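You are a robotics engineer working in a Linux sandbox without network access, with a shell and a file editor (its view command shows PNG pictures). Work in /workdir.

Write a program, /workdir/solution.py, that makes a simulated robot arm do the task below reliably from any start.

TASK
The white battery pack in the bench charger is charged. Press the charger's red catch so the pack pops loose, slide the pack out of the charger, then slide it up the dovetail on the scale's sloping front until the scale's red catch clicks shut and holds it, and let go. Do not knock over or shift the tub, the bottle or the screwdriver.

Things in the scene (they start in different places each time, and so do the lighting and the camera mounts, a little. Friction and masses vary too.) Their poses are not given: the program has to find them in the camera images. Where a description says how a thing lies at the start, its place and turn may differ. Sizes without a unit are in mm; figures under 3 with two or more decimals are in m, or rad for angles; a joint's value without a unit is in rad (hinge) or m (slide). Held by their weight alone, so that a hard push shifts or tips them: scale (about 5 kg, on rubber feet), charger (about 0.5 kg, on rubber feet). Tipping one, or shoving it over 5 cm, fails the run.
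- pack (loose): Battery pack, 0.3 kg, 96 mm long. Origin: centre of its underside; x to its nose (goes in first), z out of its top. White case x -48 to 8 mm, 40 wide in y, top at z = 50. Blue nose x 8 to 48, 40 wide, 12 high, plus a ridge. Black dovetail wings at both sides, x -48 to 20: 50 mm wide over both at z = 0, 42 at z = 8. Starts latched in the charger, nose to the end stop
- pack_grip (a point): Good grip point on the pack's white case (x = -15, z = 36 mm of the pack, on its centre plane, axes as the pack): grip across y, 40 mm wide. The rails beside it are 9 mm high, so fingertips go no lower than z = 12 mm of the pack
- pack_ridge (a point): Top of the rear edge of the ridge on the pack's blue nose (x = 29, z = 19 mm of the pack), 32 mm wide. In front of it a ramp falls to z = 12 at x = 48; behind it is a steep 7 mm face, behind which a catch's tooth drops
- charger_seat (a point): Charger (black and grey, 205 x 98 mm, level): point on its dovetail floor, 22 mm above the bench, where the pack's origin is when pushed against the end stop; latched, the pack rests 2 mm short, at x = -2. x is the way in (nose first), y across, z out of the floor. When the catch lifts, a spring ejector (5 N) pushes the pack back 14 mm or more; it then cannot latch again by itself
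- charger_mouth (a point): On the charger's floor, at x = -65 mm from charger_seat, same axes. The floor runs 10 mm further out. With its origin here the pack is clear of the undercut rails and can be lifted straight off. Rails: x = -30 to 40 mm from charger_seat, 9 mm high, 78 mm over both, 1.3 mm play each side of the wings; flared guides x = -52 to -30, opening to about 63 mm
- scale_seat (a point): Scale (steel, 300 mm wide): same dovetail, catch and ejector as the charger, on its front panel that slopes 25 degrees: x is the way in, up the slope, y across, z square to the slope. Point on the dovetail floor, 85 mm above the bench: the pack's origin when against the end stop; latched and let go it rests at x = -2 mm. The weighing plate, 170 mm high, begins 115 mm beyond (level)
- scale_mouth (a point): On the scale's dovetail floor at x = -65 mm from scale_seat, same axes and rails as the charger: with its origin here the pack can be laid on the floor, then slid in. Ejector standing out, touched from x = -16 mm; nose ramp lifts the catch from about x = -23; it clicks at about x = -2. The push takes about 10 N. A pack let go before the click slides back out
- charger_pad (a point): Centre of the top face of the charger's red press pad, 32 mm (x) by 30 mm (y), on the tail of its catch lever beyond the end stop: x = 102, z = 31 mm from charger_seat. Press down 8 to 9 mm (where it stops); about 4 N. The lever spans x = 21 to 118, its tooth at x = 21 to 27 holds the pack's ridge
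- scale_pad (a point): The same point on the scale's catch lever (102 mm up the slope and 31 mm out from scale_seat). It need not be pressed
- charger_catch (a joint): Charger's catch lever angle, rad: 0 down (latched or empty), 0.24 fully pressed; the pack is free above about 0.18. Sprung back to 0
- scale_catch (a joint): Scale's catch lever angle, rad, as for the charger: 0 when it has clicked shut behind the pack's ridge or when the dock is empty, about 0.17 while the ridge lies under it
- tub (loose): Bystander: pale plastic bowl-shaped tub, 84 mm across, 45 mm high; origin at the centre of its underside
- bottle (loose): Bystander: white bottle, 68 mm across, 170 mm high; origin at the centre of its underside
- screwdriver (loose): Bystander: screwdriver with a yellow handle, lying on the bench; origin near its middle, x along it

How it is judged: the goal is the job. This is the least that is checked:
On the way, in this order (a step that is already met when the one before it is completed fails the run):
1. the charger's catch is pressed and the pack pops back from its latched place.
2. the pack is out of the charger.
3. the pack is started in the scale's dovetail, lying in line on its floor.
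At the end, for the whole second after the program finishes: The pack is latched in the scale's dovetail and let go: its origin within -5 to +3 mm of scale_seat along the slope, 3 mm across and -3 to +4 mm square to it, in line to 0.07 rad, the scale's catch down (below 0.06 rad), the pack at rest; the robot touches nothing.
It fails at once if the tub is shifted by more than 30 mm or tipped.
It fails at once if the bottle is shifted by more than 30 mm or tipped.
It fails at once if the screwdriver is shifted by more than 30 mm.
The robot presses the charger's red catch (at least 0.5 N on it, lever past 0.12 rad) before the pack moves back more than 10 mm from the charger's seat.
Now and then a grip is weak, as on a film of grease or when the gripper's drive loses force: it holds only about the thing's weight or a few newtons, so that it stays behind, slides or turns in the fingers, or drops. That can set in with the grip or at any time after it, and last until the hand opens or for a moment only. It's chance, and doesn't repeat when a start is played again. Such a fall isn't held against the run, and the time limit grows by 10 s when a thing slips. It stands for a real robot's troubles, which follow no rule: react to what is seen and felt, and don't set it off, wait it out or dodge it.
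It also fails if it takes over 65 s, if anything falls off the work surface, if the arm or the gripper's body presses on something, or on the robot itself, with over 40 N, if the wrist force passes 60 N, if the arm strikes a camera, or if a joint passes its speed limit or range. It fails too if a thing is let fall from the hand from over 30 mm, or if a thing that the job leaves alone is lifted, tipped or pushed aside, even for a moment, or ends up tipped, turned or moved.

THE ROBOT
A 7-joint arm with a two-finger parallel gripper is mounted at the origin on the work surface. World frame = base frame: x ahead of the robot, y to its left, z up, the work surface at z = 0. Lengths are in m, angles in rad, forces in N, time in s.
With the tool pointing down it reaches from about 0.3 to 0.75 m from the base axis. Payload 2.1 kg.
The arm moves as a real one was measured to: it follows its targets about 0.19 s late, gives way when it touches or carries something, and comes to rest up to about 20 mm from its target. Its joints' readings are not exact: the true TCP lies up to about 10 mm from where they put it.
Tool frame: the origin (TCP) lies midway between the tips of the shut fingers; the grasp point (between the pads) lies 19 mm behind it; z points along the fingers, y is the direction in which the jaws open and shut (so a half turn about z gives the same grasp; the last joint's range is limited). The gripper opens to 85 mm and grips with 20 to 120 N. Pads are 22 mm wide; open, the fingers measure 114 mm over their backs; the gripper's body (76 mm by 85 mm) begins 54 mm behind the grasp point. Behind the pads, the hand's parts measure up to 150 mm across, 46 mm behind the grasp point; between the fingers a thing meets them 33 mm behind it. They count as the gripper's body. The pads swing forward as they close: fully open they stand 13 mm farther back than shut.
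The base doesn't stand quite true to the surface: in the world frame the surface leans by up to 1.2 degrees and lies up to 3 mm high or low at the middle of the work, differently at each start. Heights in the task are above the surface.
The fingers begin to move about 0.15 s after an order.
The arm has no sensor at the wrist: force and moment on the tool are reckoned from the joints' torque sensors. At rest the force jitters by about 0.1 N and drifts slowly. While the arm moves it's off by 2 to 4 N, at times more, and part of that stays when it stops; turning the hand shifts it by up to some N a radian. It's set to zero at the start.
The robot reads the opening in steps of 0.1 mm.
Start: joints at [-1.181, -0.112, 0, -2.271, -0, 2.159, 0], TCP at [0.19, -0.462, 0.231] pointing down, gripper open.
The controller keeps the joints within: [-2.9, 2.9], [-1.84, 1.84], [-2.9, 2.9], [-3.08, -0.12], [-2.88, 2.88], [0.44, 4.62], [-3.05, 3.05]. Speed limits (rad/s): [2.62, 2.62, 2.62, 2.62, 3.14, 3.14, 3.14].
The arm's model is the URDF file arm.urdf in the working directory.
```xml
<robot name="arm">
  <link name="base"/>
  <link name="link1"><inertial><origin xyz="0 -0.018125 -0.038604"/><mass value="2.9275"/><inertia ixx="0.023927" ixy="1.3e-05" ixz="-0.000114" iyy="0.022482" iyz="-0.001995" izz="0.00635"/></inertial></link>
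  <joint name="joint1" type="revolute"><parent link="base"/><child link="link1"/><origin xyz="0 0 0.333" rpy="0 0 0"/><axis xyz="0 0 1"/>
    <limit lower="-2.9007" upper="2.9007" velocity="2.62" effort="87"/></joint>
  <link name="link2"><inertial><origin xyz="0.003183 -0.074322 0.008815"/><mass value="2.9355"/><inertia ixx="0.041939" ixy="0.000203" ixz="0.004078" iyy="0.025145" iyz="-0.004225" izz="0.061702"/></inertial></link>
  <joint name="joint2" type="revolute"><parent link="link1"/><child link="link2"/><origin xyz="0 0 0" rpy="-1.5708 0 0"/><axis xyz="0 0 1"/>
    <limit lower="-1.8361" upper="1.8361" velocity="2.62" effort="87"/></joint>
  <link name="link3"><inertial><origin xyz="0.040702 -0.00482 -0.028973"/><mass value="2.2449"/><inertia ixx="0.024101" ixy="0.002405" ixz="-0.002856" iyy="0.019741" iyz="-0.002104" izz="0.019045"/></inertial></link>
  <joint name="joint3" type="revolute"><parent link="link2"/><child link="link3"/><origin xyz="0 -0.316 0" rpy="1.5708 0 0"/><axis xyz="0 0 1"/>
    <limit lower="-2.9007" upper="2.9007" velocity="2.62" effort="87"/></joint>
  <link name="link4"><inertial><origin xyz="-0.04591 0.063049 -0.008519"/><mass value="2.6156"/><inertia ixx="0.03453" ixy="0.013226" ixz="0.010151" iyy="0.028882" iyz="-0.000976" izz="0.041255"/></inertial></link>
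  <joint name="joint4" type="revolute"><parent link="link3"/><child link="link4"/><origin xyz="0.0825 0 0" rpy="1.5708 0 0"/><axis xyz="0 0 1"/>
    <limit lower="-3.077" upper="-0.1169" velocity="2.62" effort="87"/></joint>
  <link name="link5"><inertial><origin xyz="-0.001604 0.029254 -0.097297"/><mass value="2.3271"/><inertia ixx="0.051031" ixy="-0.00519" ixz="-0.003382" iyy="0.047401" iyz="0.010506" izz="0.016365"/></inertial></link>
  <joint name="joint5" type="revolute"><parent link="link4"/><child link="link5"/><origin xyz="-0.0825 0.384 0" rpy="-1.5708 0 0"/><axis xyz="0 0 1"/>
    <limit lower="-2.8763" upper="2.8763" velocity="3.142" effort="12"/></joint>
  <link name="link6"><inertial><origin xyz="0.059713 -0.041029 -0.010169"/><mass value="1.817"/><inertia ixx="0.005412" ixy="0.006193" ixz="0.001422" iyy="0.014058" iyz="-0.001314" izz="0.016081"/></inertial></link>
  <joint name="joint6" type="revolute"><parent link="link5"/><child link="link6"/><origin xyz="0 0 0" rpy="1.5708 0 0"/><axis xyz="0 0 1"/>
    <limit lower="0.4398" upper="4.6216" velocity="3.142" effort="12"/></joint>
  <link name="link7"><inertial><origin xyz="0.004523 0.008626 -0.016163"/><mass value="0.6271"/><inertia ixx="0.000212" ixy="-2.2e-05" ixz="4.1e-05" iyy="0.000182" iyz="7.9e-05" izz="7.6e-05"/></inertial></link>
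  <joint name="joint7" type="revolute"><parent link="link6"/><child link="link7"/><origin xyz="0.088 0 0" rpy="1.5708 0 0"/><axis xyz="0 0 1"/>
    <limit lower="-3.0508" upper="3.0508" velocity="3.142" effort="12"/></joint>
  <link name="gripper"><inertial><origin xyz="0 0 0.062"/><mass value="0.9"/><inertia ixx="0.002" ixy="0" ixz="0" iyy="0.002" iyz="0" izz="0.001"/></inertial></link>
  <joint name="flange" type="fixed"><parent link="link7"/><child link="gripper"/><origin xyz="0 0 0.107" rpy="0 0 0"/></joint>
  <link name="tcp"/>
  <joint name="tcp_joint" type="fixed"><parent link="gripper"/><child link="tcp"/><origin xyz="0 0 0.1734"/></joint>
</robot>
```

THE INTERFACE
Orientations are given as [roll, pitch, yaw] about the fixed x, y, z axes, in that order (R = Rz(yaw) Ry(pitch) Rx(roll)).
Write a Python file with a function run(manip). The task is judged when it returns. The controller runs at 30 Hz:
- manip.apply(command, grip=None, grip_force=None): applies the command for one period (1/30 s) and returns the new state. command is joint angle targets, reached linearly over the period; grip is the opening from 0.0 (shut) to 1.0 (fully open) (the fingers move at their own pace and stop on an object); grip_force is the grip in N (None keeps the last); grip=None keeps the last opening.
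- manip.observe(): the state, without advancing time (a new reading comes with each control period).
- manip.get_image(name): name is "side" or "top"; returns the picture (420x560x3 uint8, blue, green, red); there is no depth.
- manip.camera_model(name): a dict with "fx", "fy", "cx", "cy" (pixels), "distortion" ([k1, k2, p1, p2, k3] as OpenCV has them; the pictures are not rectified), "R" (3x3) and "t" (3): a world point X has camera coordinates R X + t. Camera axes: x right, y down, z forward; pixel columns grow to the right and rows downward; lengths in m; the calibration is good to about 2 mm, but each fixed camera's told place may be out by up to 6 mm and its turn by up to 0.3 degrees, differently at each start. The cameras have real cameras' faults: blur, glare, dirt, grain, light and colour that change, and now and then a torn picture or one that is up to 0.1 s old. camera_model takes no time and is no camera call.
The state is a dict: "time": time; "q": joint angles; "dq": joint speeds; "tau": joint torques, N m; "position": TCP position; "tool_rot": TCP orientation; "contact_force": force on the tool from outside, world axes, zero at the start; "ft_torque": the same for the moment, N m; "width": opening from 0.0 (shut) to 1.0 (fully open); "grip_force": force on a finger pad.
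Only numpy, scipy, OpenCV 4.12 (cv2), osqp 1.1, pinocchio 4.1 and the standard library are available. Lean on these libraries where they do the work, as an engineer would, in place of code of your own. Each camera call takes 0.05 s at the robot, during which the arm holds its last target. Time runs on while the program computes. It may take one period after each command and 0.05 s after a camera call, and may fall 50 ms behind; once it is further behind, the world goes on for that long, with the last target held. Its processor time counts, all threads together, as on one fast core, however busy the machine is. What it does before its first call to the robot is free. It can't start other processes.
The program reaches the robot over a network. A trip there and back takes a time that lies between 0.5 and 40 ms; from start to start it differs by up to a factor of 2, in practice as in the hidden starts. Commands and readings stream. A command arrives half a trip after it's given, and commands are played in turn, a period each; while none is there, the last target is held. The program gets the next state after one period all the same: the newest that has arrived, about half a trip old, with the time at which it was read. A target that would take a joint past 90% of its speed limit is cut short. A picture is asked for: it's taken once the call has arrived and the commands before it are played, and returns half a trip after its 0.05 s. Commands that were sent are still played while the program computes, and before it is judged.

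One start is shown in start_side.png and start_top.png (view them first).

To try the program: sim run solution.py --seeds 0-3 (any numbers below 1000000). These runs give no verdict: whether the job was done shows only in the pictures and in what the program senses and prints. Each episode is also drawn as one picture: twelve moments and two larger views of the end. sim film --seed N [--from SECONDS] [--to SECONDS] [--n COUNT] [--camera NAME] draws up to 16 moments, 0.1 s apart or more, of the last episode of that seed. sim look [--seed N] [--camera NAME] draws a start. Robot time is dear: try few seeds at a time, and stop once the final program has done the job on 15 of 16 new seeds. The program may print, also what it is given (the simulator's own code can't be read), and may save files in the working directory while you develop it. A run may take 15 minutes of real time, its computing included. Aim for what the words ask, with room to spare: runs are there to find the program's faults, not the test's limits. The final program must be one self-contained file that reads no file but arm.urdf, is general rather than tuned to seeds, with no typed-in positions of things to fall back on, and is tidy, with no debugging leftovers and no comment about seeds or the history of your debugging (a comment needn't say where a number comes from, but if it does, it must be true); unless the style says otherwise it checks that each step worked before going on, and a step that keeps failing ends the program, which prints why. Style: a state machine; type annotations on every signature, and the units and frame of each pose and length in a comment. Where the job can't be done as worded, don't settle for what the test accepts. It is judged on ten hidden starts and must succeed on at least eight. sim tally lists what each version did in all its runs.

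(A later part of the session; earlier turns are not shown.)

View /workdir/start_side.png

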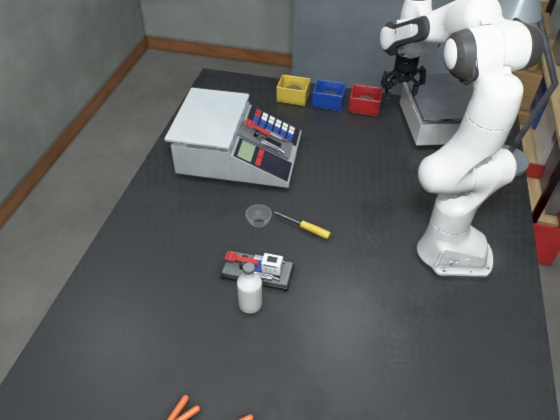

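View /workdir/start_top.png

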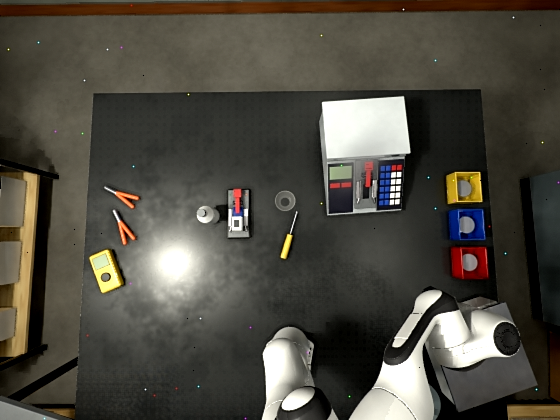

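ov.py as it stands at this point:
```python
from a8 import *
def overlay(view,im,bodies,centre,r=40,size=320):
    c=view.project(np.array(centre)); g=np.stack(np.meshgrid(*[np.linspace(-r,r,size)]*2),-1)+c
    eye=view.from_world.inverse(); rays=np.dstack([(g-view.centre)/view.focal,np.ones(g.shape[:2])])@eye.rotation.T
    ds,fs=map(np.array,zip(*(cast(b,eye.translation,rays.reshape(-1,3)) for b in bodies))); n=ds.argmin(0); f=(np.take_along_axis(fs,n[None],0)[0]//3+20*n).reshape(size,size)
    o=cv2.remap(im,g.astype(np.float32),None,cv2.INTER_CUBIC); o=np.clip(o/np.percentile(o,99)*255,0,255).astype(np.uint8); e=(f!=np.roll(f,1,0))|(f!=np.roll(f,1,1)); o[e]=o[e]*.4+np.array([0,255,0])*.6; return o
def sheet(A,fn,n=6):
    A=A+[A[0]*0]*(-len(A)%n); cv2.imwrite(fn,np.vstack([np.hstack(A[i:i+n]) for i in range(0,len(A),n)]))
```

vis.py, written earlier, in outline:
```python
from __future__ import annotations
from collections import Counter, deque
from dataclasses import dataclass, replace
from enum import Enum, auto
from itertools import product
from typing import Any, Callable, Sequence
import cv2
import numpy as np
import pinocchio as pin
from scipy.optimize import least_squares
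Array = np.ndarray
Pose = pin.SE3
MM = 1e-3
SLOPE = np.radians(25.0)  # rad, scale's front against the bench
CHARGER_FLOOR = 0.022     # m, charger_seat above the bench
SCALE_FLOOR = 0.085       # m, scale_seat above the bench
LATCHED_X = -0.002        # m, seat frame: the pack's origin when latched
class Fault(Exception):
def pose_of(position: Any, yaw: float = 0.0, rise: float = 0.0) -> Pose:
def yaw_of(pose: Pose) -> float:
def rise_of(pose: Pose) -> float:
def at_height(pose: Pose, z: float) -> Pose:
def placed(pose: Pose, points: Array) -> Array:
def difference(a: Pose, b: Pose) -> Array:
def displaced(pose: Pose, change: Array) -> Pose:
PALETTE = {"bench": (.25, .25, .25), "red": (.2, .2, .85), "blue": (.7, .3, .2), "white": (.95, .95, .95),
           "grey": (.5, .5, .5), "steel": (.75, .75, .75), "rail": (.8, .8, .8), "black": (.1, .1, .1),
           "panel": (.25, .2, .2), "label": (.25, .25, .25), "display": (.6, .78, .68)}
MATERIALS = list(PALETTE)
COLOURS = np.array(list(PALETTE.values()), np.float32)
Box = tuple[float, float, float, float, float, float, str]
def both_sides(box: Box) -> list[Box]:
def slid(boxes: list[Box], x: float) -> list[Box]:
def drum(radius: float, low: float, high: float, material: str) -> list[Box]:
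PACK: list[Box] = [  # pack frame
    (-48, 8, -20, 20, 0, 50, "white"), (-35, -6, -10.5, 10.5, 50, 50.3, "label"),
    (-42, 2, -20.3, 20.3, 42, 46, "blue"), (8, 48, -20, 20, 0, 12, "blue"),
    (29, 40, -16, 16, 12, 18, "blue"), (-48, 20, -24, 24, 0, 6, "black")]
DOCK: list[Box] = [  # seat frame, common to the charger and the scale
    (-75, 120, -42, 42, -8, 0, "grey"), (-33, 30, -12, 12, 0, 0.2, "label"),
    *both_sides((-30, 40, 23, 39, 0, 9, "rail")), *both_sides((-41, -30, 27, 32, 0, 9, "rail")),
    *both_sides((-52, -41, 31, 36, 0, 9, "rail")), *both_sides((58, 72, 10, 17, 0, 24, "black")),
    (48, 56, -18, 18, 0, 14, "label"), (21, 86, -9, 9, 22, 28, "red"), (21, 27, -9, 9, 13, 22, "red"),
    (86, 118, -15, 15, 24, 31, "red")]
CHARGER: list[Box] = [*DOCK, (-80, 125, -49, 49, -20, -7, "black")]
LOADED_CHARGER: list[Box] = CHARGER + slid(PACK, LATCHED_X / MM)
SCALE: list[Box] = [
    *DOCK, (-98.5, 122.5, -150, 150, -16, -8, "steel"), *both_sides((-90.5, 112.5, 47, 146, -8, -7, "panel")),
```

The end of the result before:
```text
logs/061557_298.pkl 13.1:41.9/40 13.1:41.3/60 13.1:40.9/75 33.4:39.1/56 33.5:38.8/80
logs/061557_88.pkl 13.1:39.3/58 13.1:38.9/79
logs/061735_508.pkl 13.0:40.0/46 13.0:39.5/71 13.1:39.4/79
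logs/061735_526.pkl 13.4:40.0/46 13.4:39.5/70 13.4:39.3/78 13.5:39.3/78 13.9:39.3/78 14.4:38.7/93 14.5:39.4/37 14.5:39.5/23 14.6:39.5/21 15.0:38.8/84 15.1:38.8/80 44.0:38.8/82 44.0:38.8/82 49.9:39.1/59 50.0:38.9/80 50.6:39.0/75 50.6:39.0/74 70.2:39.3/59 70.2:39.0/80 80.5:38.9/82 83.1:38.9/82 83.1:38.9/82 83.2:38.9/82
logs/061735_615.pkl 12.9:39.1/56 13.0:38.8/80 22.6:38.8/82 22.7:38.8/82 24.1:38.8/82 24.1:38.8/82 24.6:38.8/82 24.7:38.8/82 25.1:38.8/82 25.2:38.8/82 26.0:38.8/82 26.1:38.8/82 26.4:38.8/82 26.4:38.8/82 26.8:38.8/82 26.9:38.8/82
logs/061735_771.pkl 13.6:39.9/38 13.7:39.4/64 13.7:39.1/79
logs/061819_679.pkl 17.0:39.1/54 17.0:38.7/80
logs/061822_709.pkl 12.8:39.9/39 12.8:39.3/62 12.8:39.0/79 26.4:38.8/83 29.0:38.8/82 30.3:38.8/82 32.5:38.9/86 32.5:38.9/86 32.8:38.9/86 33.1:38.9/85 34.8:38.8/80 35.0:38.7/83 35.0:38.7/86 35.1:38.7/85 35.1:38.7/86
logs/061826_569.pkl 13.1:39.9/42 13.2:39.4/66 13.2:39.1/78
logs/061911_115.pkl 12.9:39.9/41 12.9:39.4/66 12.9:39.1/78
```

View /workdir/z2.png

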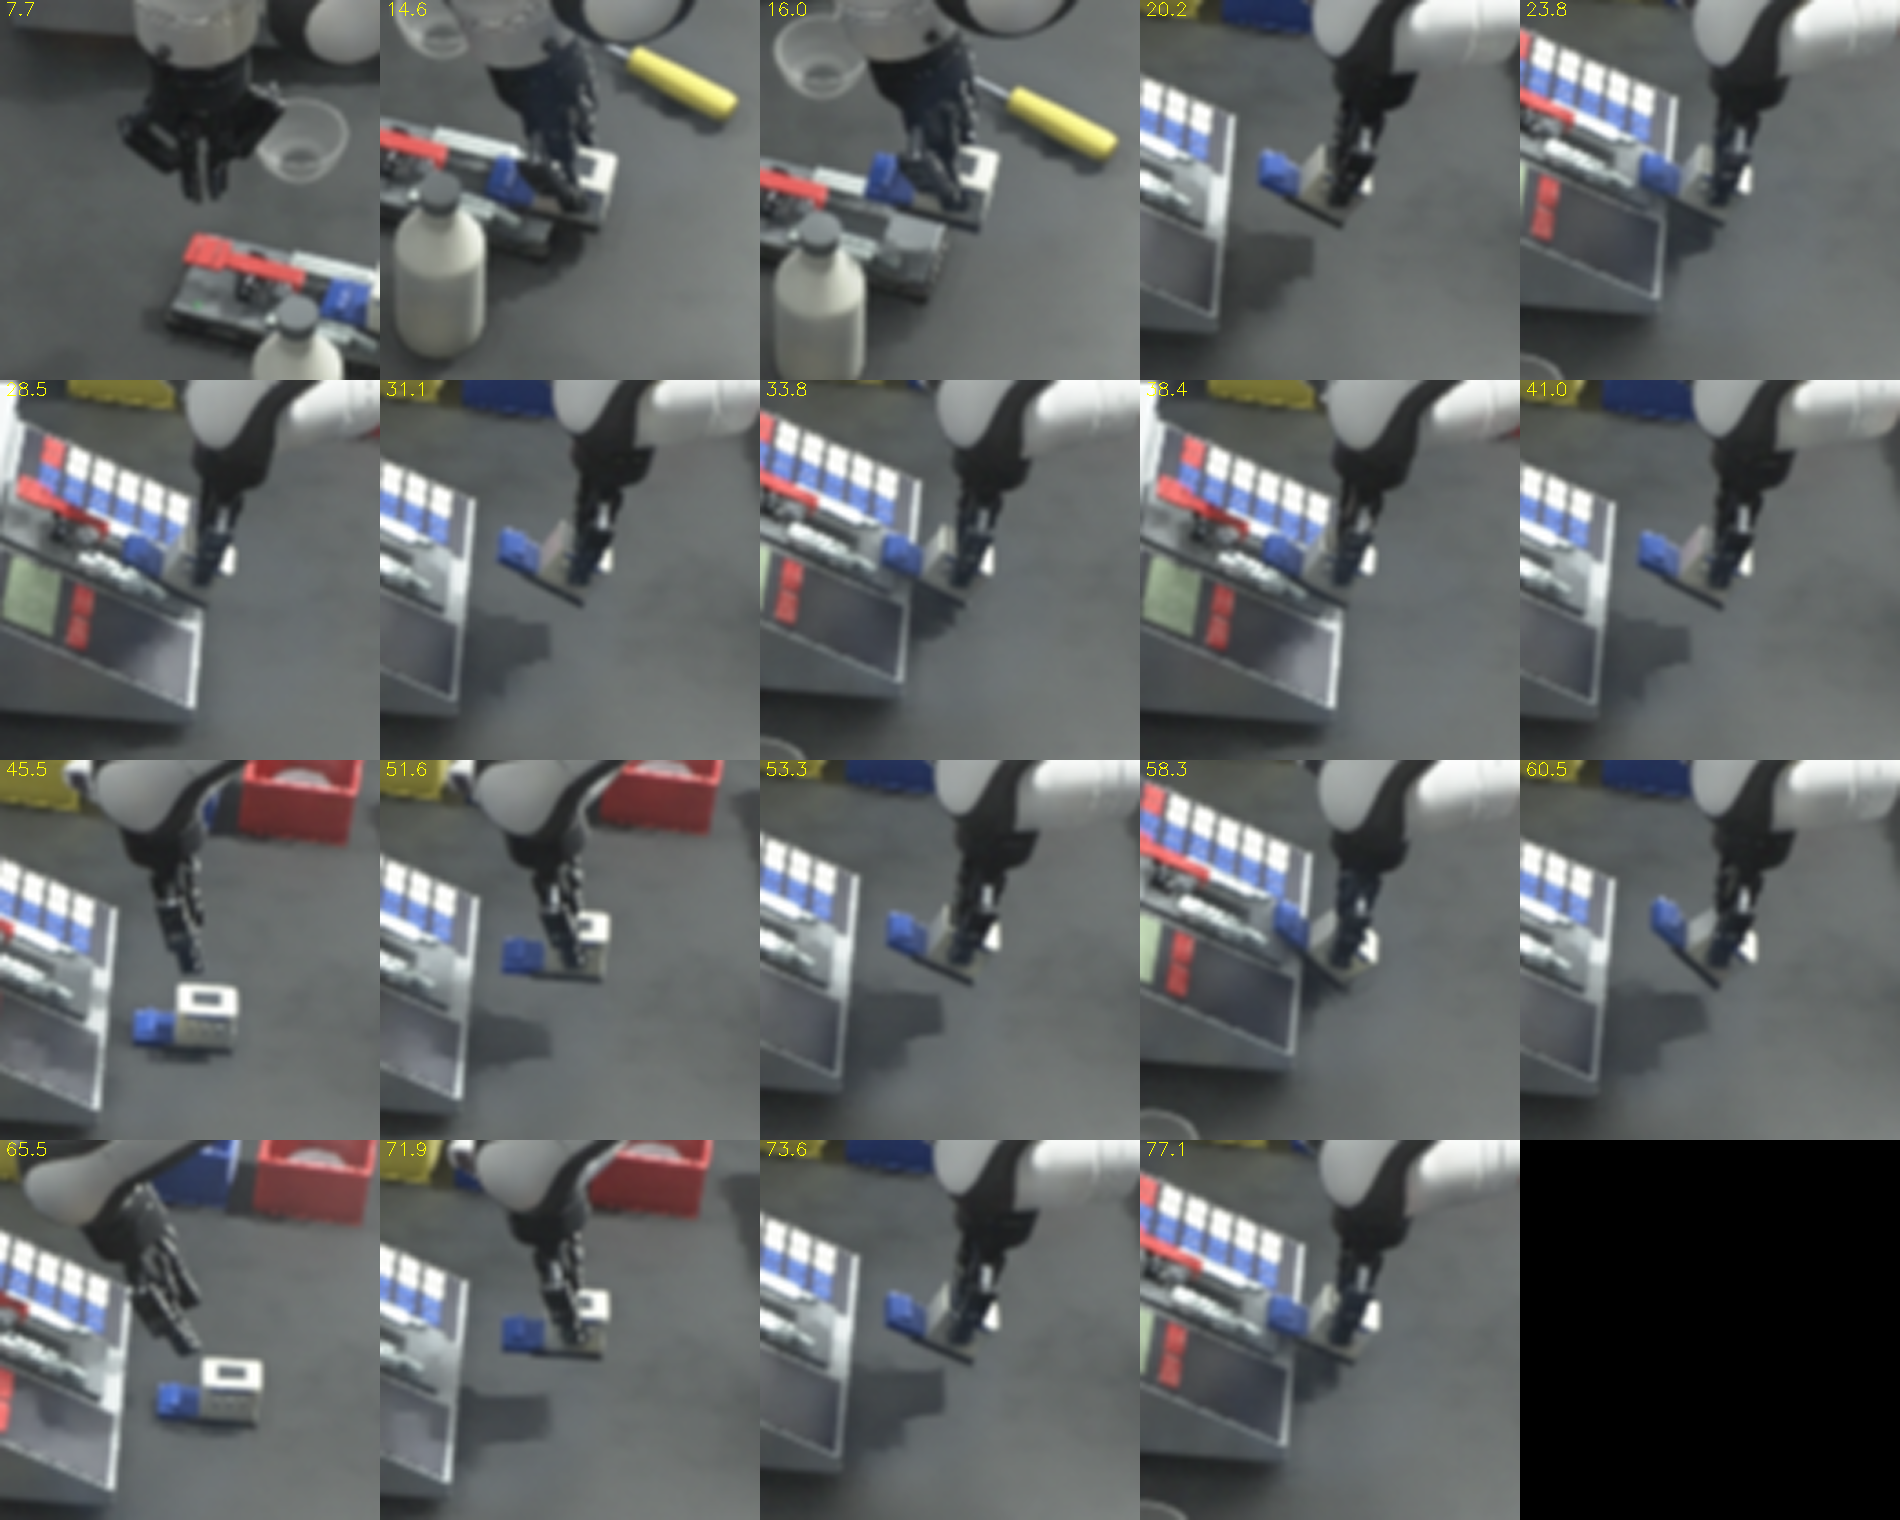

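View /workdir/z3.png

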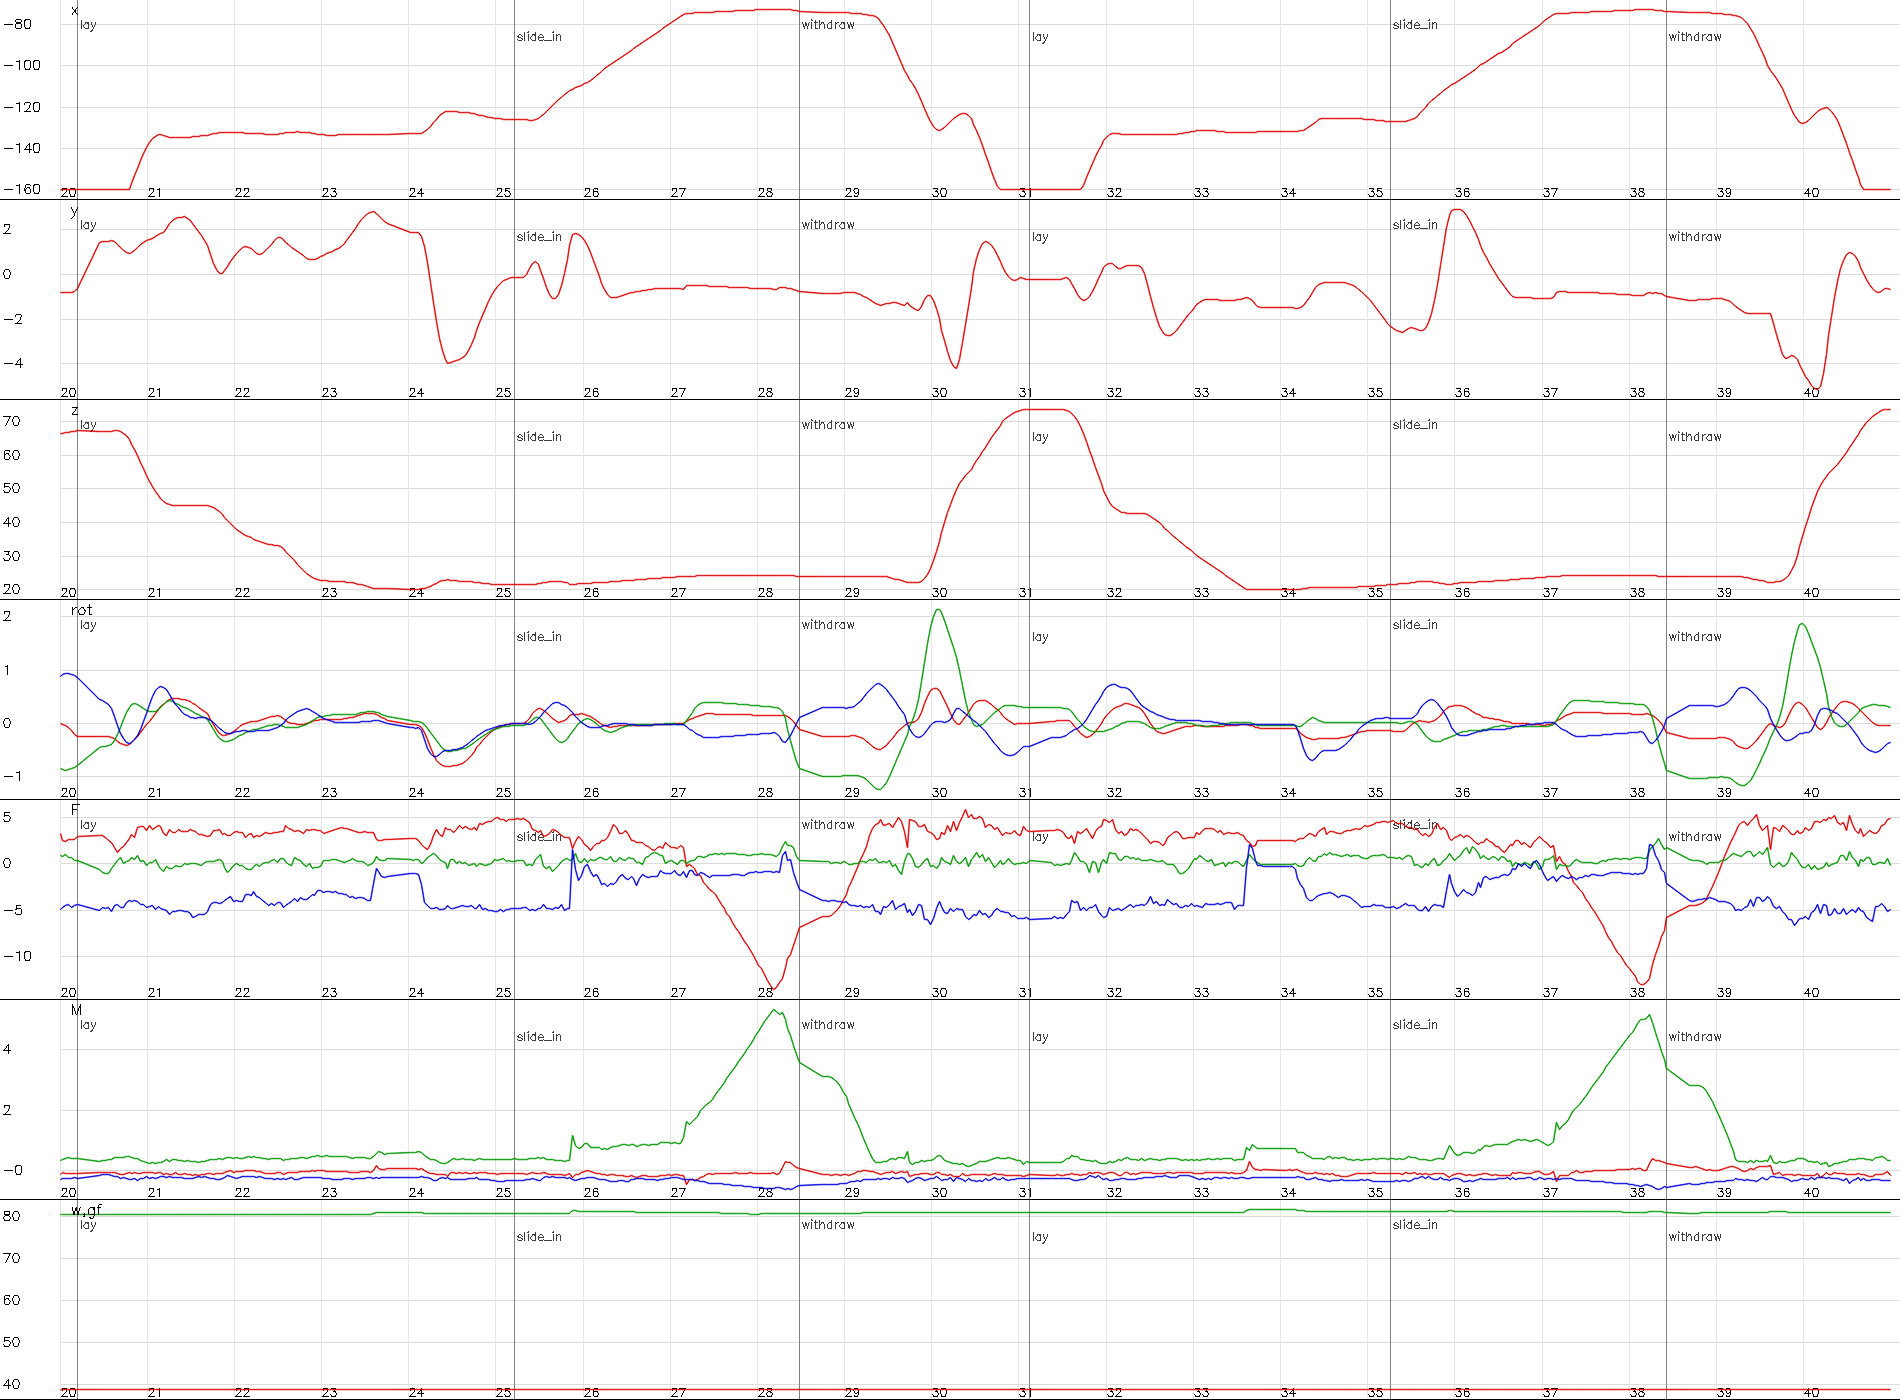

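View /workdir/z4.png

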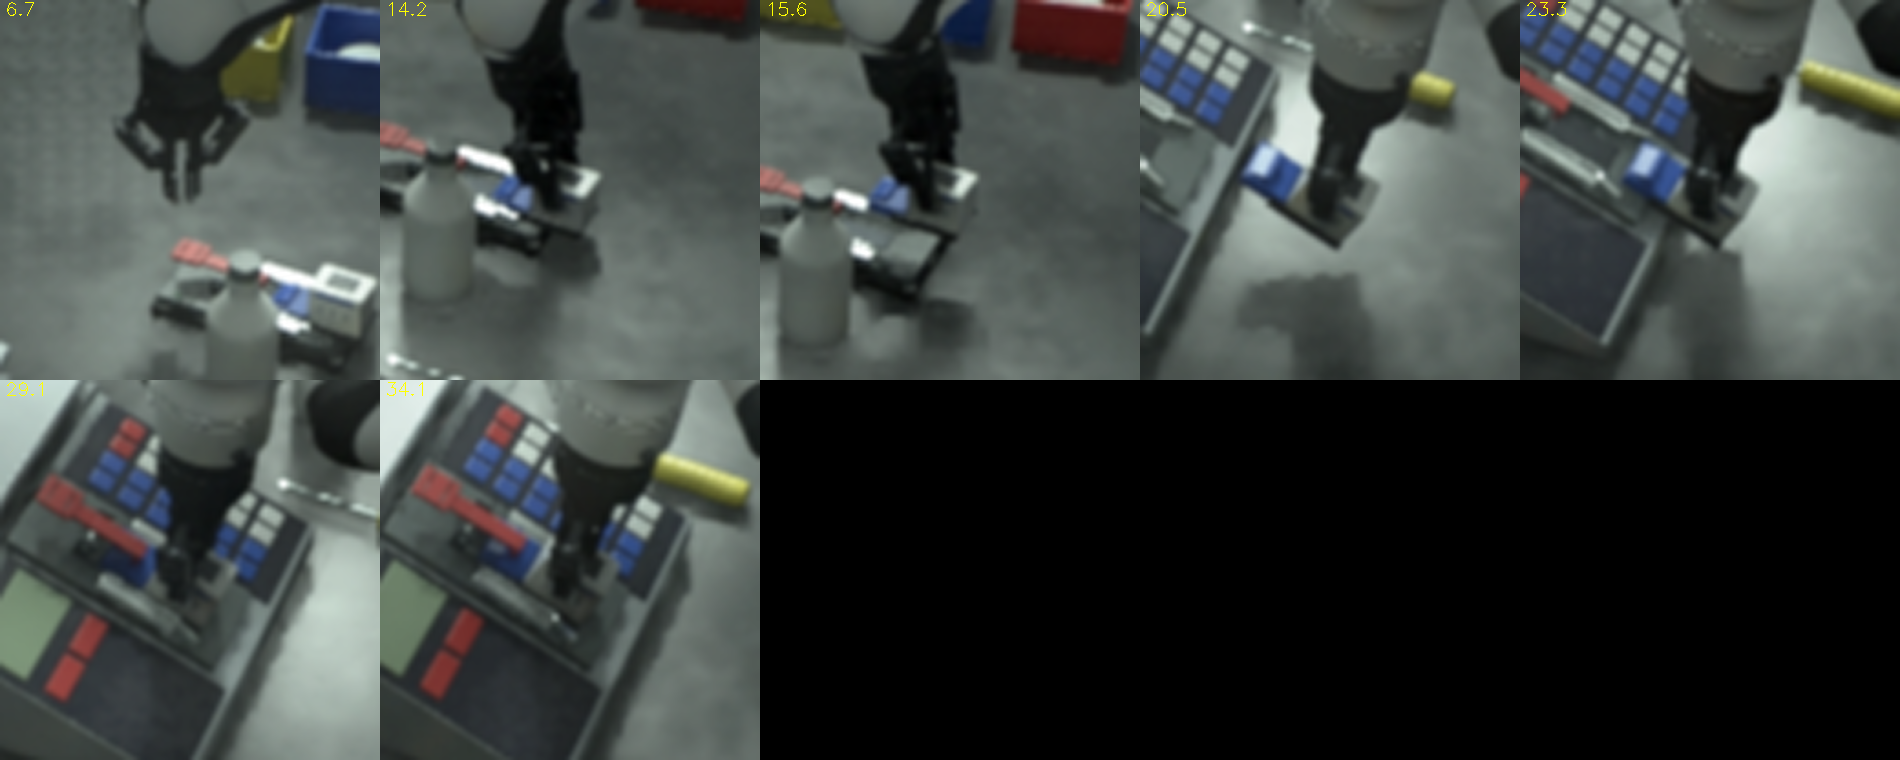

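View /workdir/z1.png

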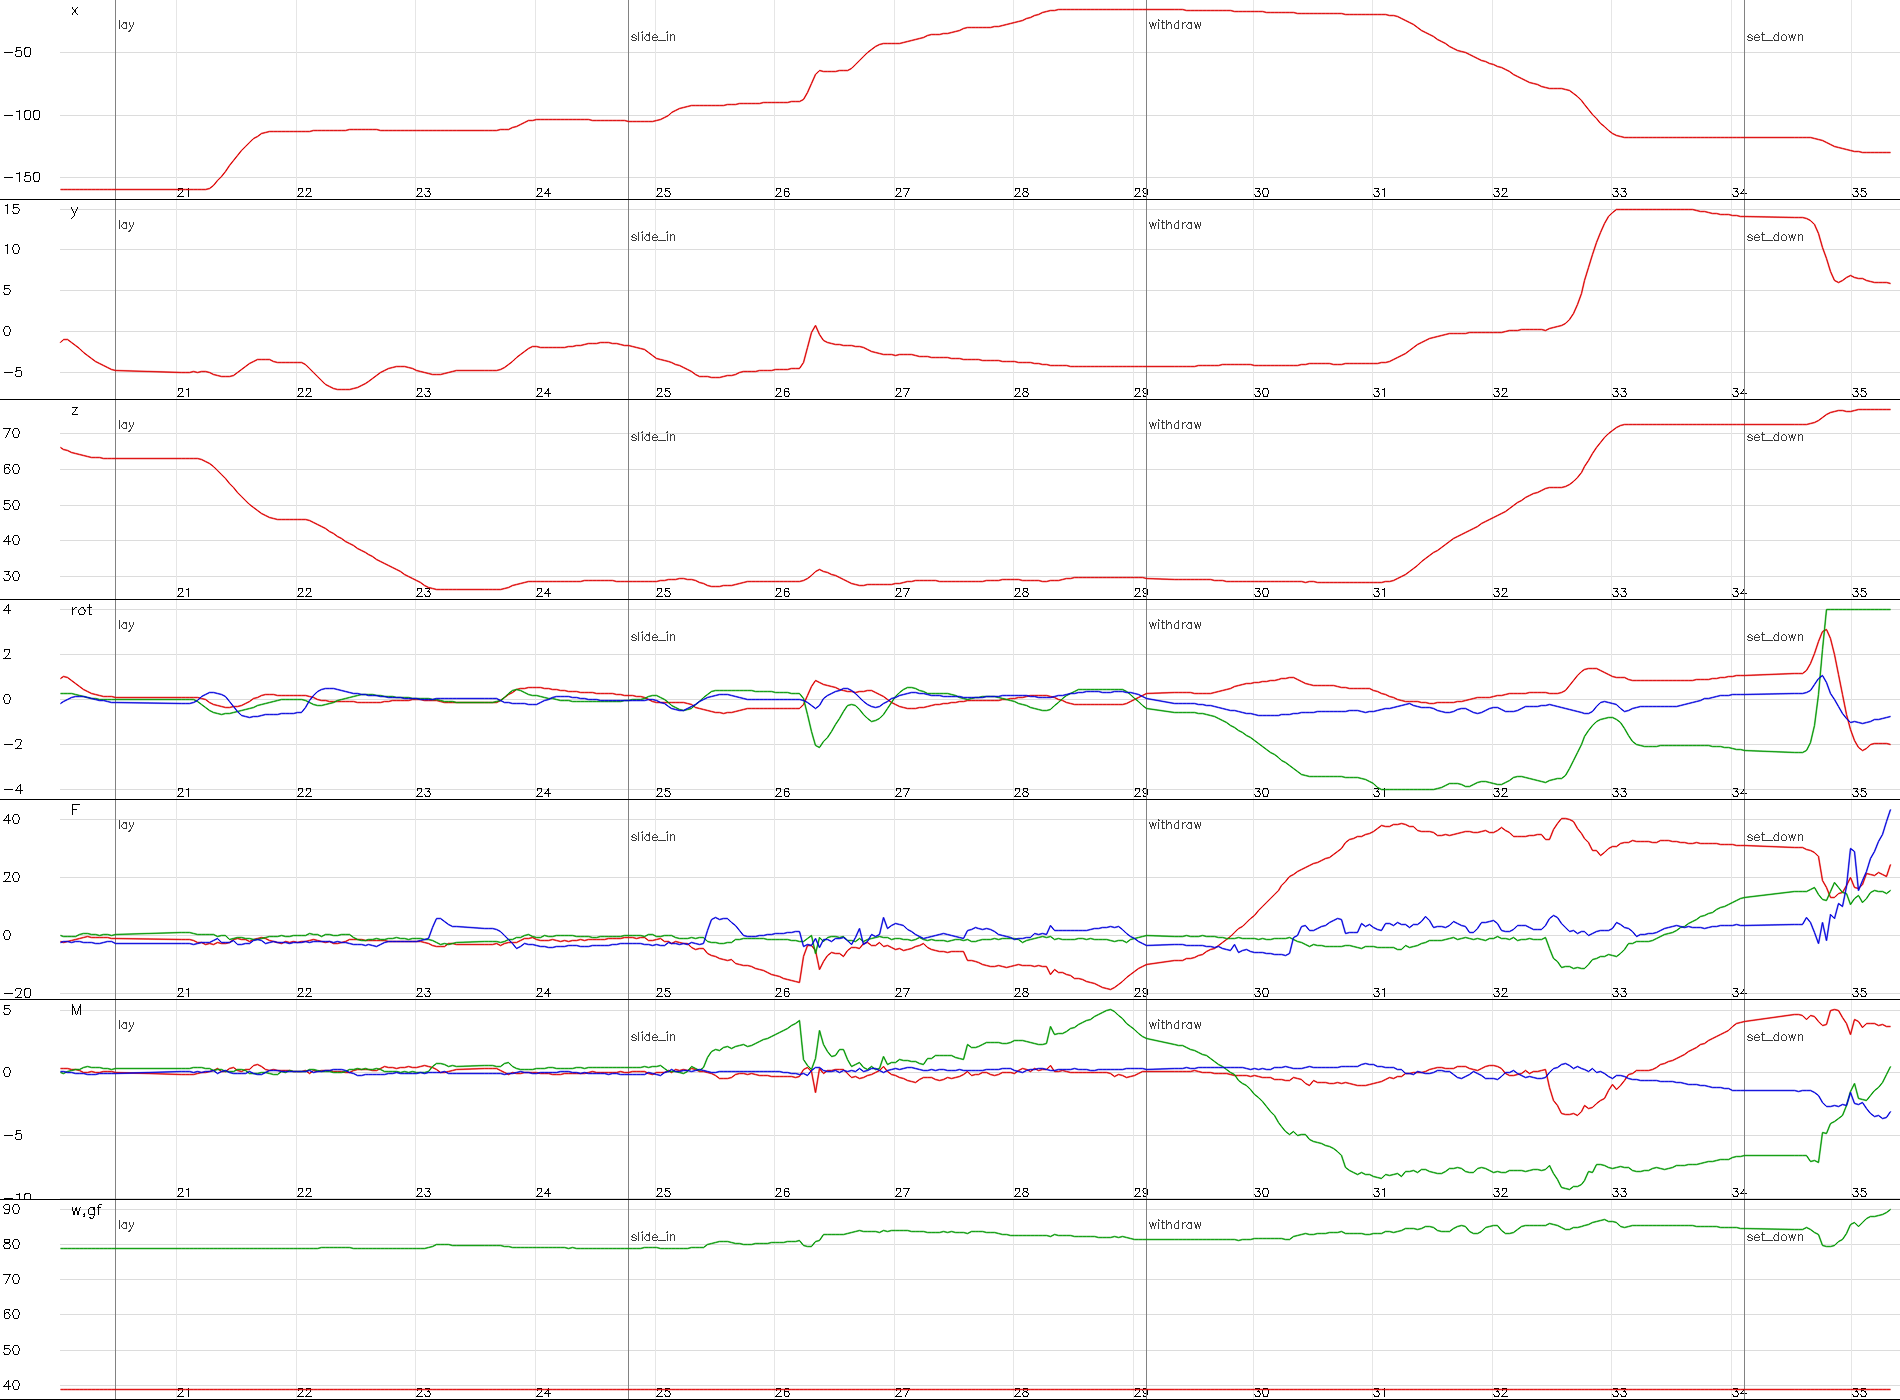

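```bash
cd /workdir; export OMP_NUM_THREADS=1 OPENBLAS_NUM_THREADS=1; cat > bench.py <<'E'
from ov import *
import os
DOWN=Pose(pin.rpy.rpyToMatrix(np.pi,0,0),np.zeros(3)); GRIP=pose_of((-.016,0,.036),0,-.3)*DOWN*pose_of((0,0,.019))
tp=lambda s:Pose(pin.rpy.rpyToMatrix(*s['tool_rot']),s['position'])
def cases(f):
    d=lg.load(f); M={}
    for t,n in d['M']: M[n]=t
    new='survey' in M; T=[t for t,n in d['M']]
    st=lambda t:min(d['L'],key=lambda l:abs(l['time']-t))
    def ims(n,t):
        I=[i for i in d['I'] if i[1]==n]; t0=min((i[0] for i in I),key=lambda x:abs(x-t)); I=[i for i in I if i[0]==t0]; return [i[2] for i in I],I[0][3]
    V=[mk(ims(n,0)[0][-7:],d['cm'][n]) for n in('top','side')]; L=survey(*V); S=L.scale; out=[]
    if f.endswith('061822_709.pkl'): M['test_latch']=28.7; M['lay']=20.5
    if not new and f[-6:-4] in('88',) or '060411_298' in f: return []
    e=tp(st(M['test_latch' if new else 'tug']))
    ts=[('porch',M['lay']),('lay',M['slide_in']-1.4)] if new else [('porch',M['hover']),('lay',M['in']),('in',M['tug'])]
    if 'release' in M or not new: ts.append(('end',99))
    if '061822_709' in f: ts.append(('in',29.1))
    for nm,t in ts:
        I,s=ims('side',t); v=mk(I,d['cm']['side']); v.from_world=V[1].from_world
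        H=displaced(tp(s),np.r_[(S*GRIP).translation-e.translation,0,0,0]); P=H*GRIP.inverse()
        if nm=='end': P=S*pose_of((-.002,0,0))
        out.append((f[5:-4],nm,v,np.median(I,0).astype(np.float32),L,H,P))
    return out
if __name__=='__main__':
    from multiprocessing import Pool
    pickle.dump(sum(Pool(4).map(cases,[f for f in sorted(glob.glob('logs/*.pkl')) if '526' not in f]),[]),open('bench.pkl','wb'))
E
python3 bench.py; cat > b2.py <<'E'
from ov import *
import vis
B=pickle.load(open('bench.pkl','rb'))
def one(b):
    f,nm,v,im,L,H,P=b; R=[]
    for sh in ((.005,.004),(-.005,-.005)):
        d=np.r_[P.rotation@[sh[0],sh[1]*(nm=='lay'),sh[1]*(nm=='porch')],0,0,0]; G=displaced(P,d); Hh=displaced(H,d*.5)
        fr={'porch':{'x':6,'z':6,'pitch':7},'lay':{'x':4,'y':5,'pitch':3}}.get(nm,{'x':9})
        Q,l=align([v],(PACK,G),G.rotation,fr,L.scenery,L.screens+[(HAND,Hh)])
        n=np.array([.03,0,0]); e=P.actInv(Q.act(n))-n
        if nm=='lay': r=P.actInv(v.from_world.inverse().translation); e=e-r*e[2]/r[2]
        R.append(np.r_[e*1e3,np.degrees(rise_of(P.inverse()*Q)),l*100])
    return np.array(R),overlay(v,im,[(PACK,Q),(HAND,Hh)],P.translation+[0,0,.03],30,320)
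from multiprocessing import Pool
R=Pool(4).map(one,B)
for k in('porch','lay','in','end'):
    A=np.concatenate([r[0] for r,b in zip(R,B) if b[1]==k]); print(k,'mean',A.mean(0),'sd',A.std(0),'max',np.abs(A).max(0),'minlike %.0f'%A[:,4].min())
    if len(sys.argv)>1:
        for r,b in zip(R,B):
            if b[1]==k: print('   ',b[0],*r[0])
sheet([r[1] for r,b in zip(R,B) if b[1] in('lay','end')],'z1.png')
E
python3 b2.py v
```

View /workdir/z1.png

```text
porch mean [ 2.3  0.   5.5  1.5 88.2] sd [2.  0.  2.2 1.3 9.1] max [ 5.7  0.   8.7  4.7 98.2] minlike 60
    060243_298 [ 0.8 -0.   2.3  0.4 96.6] [ 0.6 -0.   2.2  0.2 96.5]
    060411_649 [ 0.8 -0.   2.3  1.2 98.2] [ 0.6  0.   2.   0.8 98.2]
    060411_858 [-0.1  0.   3.3  0.3 89.9] [ 0.1  0.   3.6  0.6 91.1]
    060411_906 [ 1.4  0.   2.1  0.9 80.7] [ 1.1  0.   2.4  0.8 81.9]
    060456_60 [ 5.7 -0.   7.2  4.7 87.6] [ 5.2 -0.   6.4  4.  87.7]
    061557_298 [ 4.2 -0.   5.2  1.1 88.4] [ 4.3 -0.   5.3  0.9 87.3]
    061557_88 [ 4.  -0.   5.9  1.5 96.6] [ 3.8  0.   5.9  1.3 96.3]
    061735_508 [ 5.1 -0.   8.7  1.5 91.4] [ 4.7  0.   8.6  2.8 90.5]
    061735_615 [ 1.7  0.   6.3 -0.5 90.6] [ 1.7  0.   6.4 -0.3 90.8]
    061735_771 [ 2.5 -0.   5.4  1.8 89.5] [ 2.3 -0.   5.2  1.2 90.2]
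    061819_679 [-0.9  0.   5.5  1.1 80.8] [-1.2  0.   5.6  1.  82.2]
    061822_709 [-0.2  0.   8.2  3.6 59.7] [ 0.3  0.   8.4  3.8 61.4]
    061826_569 [ 4.9 -0.   8.6  1.5 94.5] [ 4.4 -0.   8.6  1.4 94.6]
    061911_115 [ 3.2 -0.   6.6  3.2 88.4] [ 3.1  0.   6.4  2.7 88.9]
lay mean [-0.7 -3.6  0.   1.5 88. ] sd [2.1 1.9 0.  2.  8.1] max [ 8.8  6.9  0.   7.6 97. ] minlike 63
    060243_298 [-0.4 -1.2  0.  -0.5 95.4] [-0.3 -1.3  0.  -0.4 94.2]
    060411_649 [-1.  -0.6  0.  -0.2 96.7] [-0.5 -1.6  0.   0.6 96.5]
    060411_858 [-1.4 -1.8  0.  -0.8 87.4] [-1.3 -2.4  0.   0.8 88.7]
    060411_906 [-0.7 -0.2  0.  -0.6 75.3] [-0.7 -0.6  0.  -0.4 77.4]
    060456_60 [ 3.9 -6.6  0.   3.6 87.3] [ 3.5 -6.9  0.   3.8 88.2]
    061557_298 [-0.3 -4.3  0.   2.4 90.8] [-0.5 -4.3  0.   2.  90.5]
    061557_88 [ 0.2 -2.9  0.   1.2 96.2] [ 0.1 -2.9  0.   1.  97. ]
    061735_508 [-0.6 -5.4  0.   1.4 91.6] [-0.9 -5.4  0.   1.8 90.1]
    061735_615 [-1.  -3.   0.  -0.9 89.8] [-0.7 -3.   0.  -0.6 90.9]
    061735_771 [ 0.1 -5.6  0.   2.9 89.8] [-0.  -5.3  0.   2.4 90.3]
    061819_679 [-3.3 -3.3  0.  -0.3 82. ] [-3.  -3.1  0.  -0.1 83.9]
    061822_709 [-2.3 -5.3  0.   5.7 63. ] [-8.8 -5.8  0.   7.6 68.5]
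    061826_569 [-0.2 -5.   0.   1.1 93.9] [ 0.4 -5.2  0.   2.  94.3]
    061911_115 [-0.3 -4.5  0.   3.7 86.2] [-0.3 -4.4  0.   2.9 87.4]
in mean [-0.2 -0.   0.  -0.  82.5] sd [2.7 0.  0.  0.  7.7] max [ 4.5  0.   0.   0.  93.1] minlike 67
    060243_298 [ 2.6  0.  -0.   0.  87.6] [-1.6 -0.  -0.   0.  90.9]
    060411_649 [ 1.2 -0.   0.   0.  91.8] [-1.8  0.  -0.   0.  93.1]
    060411_858 [ 0.7 -0.   0.  -0.  87.7] [-4.5 -0.   0.  -0.  83.3]
    060411_906 [ 3.4 -0.   0.  -0.  67. ] [-1.2  0.  -0.  -0.  74. ]
    060456_60 [ 0.5 -0.  -0.  -0.  78.5] [-1.1  0.  -0.  -0.  81.8]
    061822_709 [ 4.2  0.  -0.   0.  74.8] [-4.4  0.   0.   0.  79.5]
end mean [ 0.2 -0.  -0.   0.  86. ] sd [1.1 0.  0.  0.  6.2] max [ 3.4  0.   0.   0.  93.4] minlike 74
    060243_298 [ 1.3 -0.  -0.  -0.  92.3] [-0.3  0.  -0.  -0.  93.4]
    060411_649 [ 1.   0.   0.  -0.  92.6] [-0.7  0.  -0.  -0.  93.1]
    060411_858 [-0.  -0.  -0.   0.  86.4] [-1.5 -0.  -0.   0.  86.2]
    060411_906 [ 3.4 -0.  -0.   0.  74.3] [ 0.   0.  -0.   0.  75.9]
    060456_60 [ 0.4  0.  -0.  -0.  81.3] [-0.6 -0.   0.  -0.  82. ]
    061557_298 [ 1.5 -0.  -0.   0.  84.5] [ 0.1  0.   0.   0.  86.6]
    061557_88 [ 1.3  0.   0.   0.  92. ] [-0.9  0.  -0.   0.  93. ]
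    061735_508 [ 1.   0.  -0.   0.  86.5] [-1.  -0.  -0.   0.  89.5]
    061735_615 [ 0.7  0.   0.   0.  89.2] [-1. -0. -0.  0. 88.]
    061735_771 [ 1.6 -0.   0.   0.  89.1] [ 0.1 -0.  -0.   0.  90.3]
    061819_679 [ 1.   0.   0.  -0.  76.6] [-1.4 -0.  -0.  -0.  77.8]
    061826_569 [ 1.1  0.  -0.   0.  90.8] [-0.8 -0.  -0.   0.  90.9]
    061911_115 [ 0.6 -0.  -0.  -0.  76.1] [-1.1 -0.  -0.  -0.  77.2]
```

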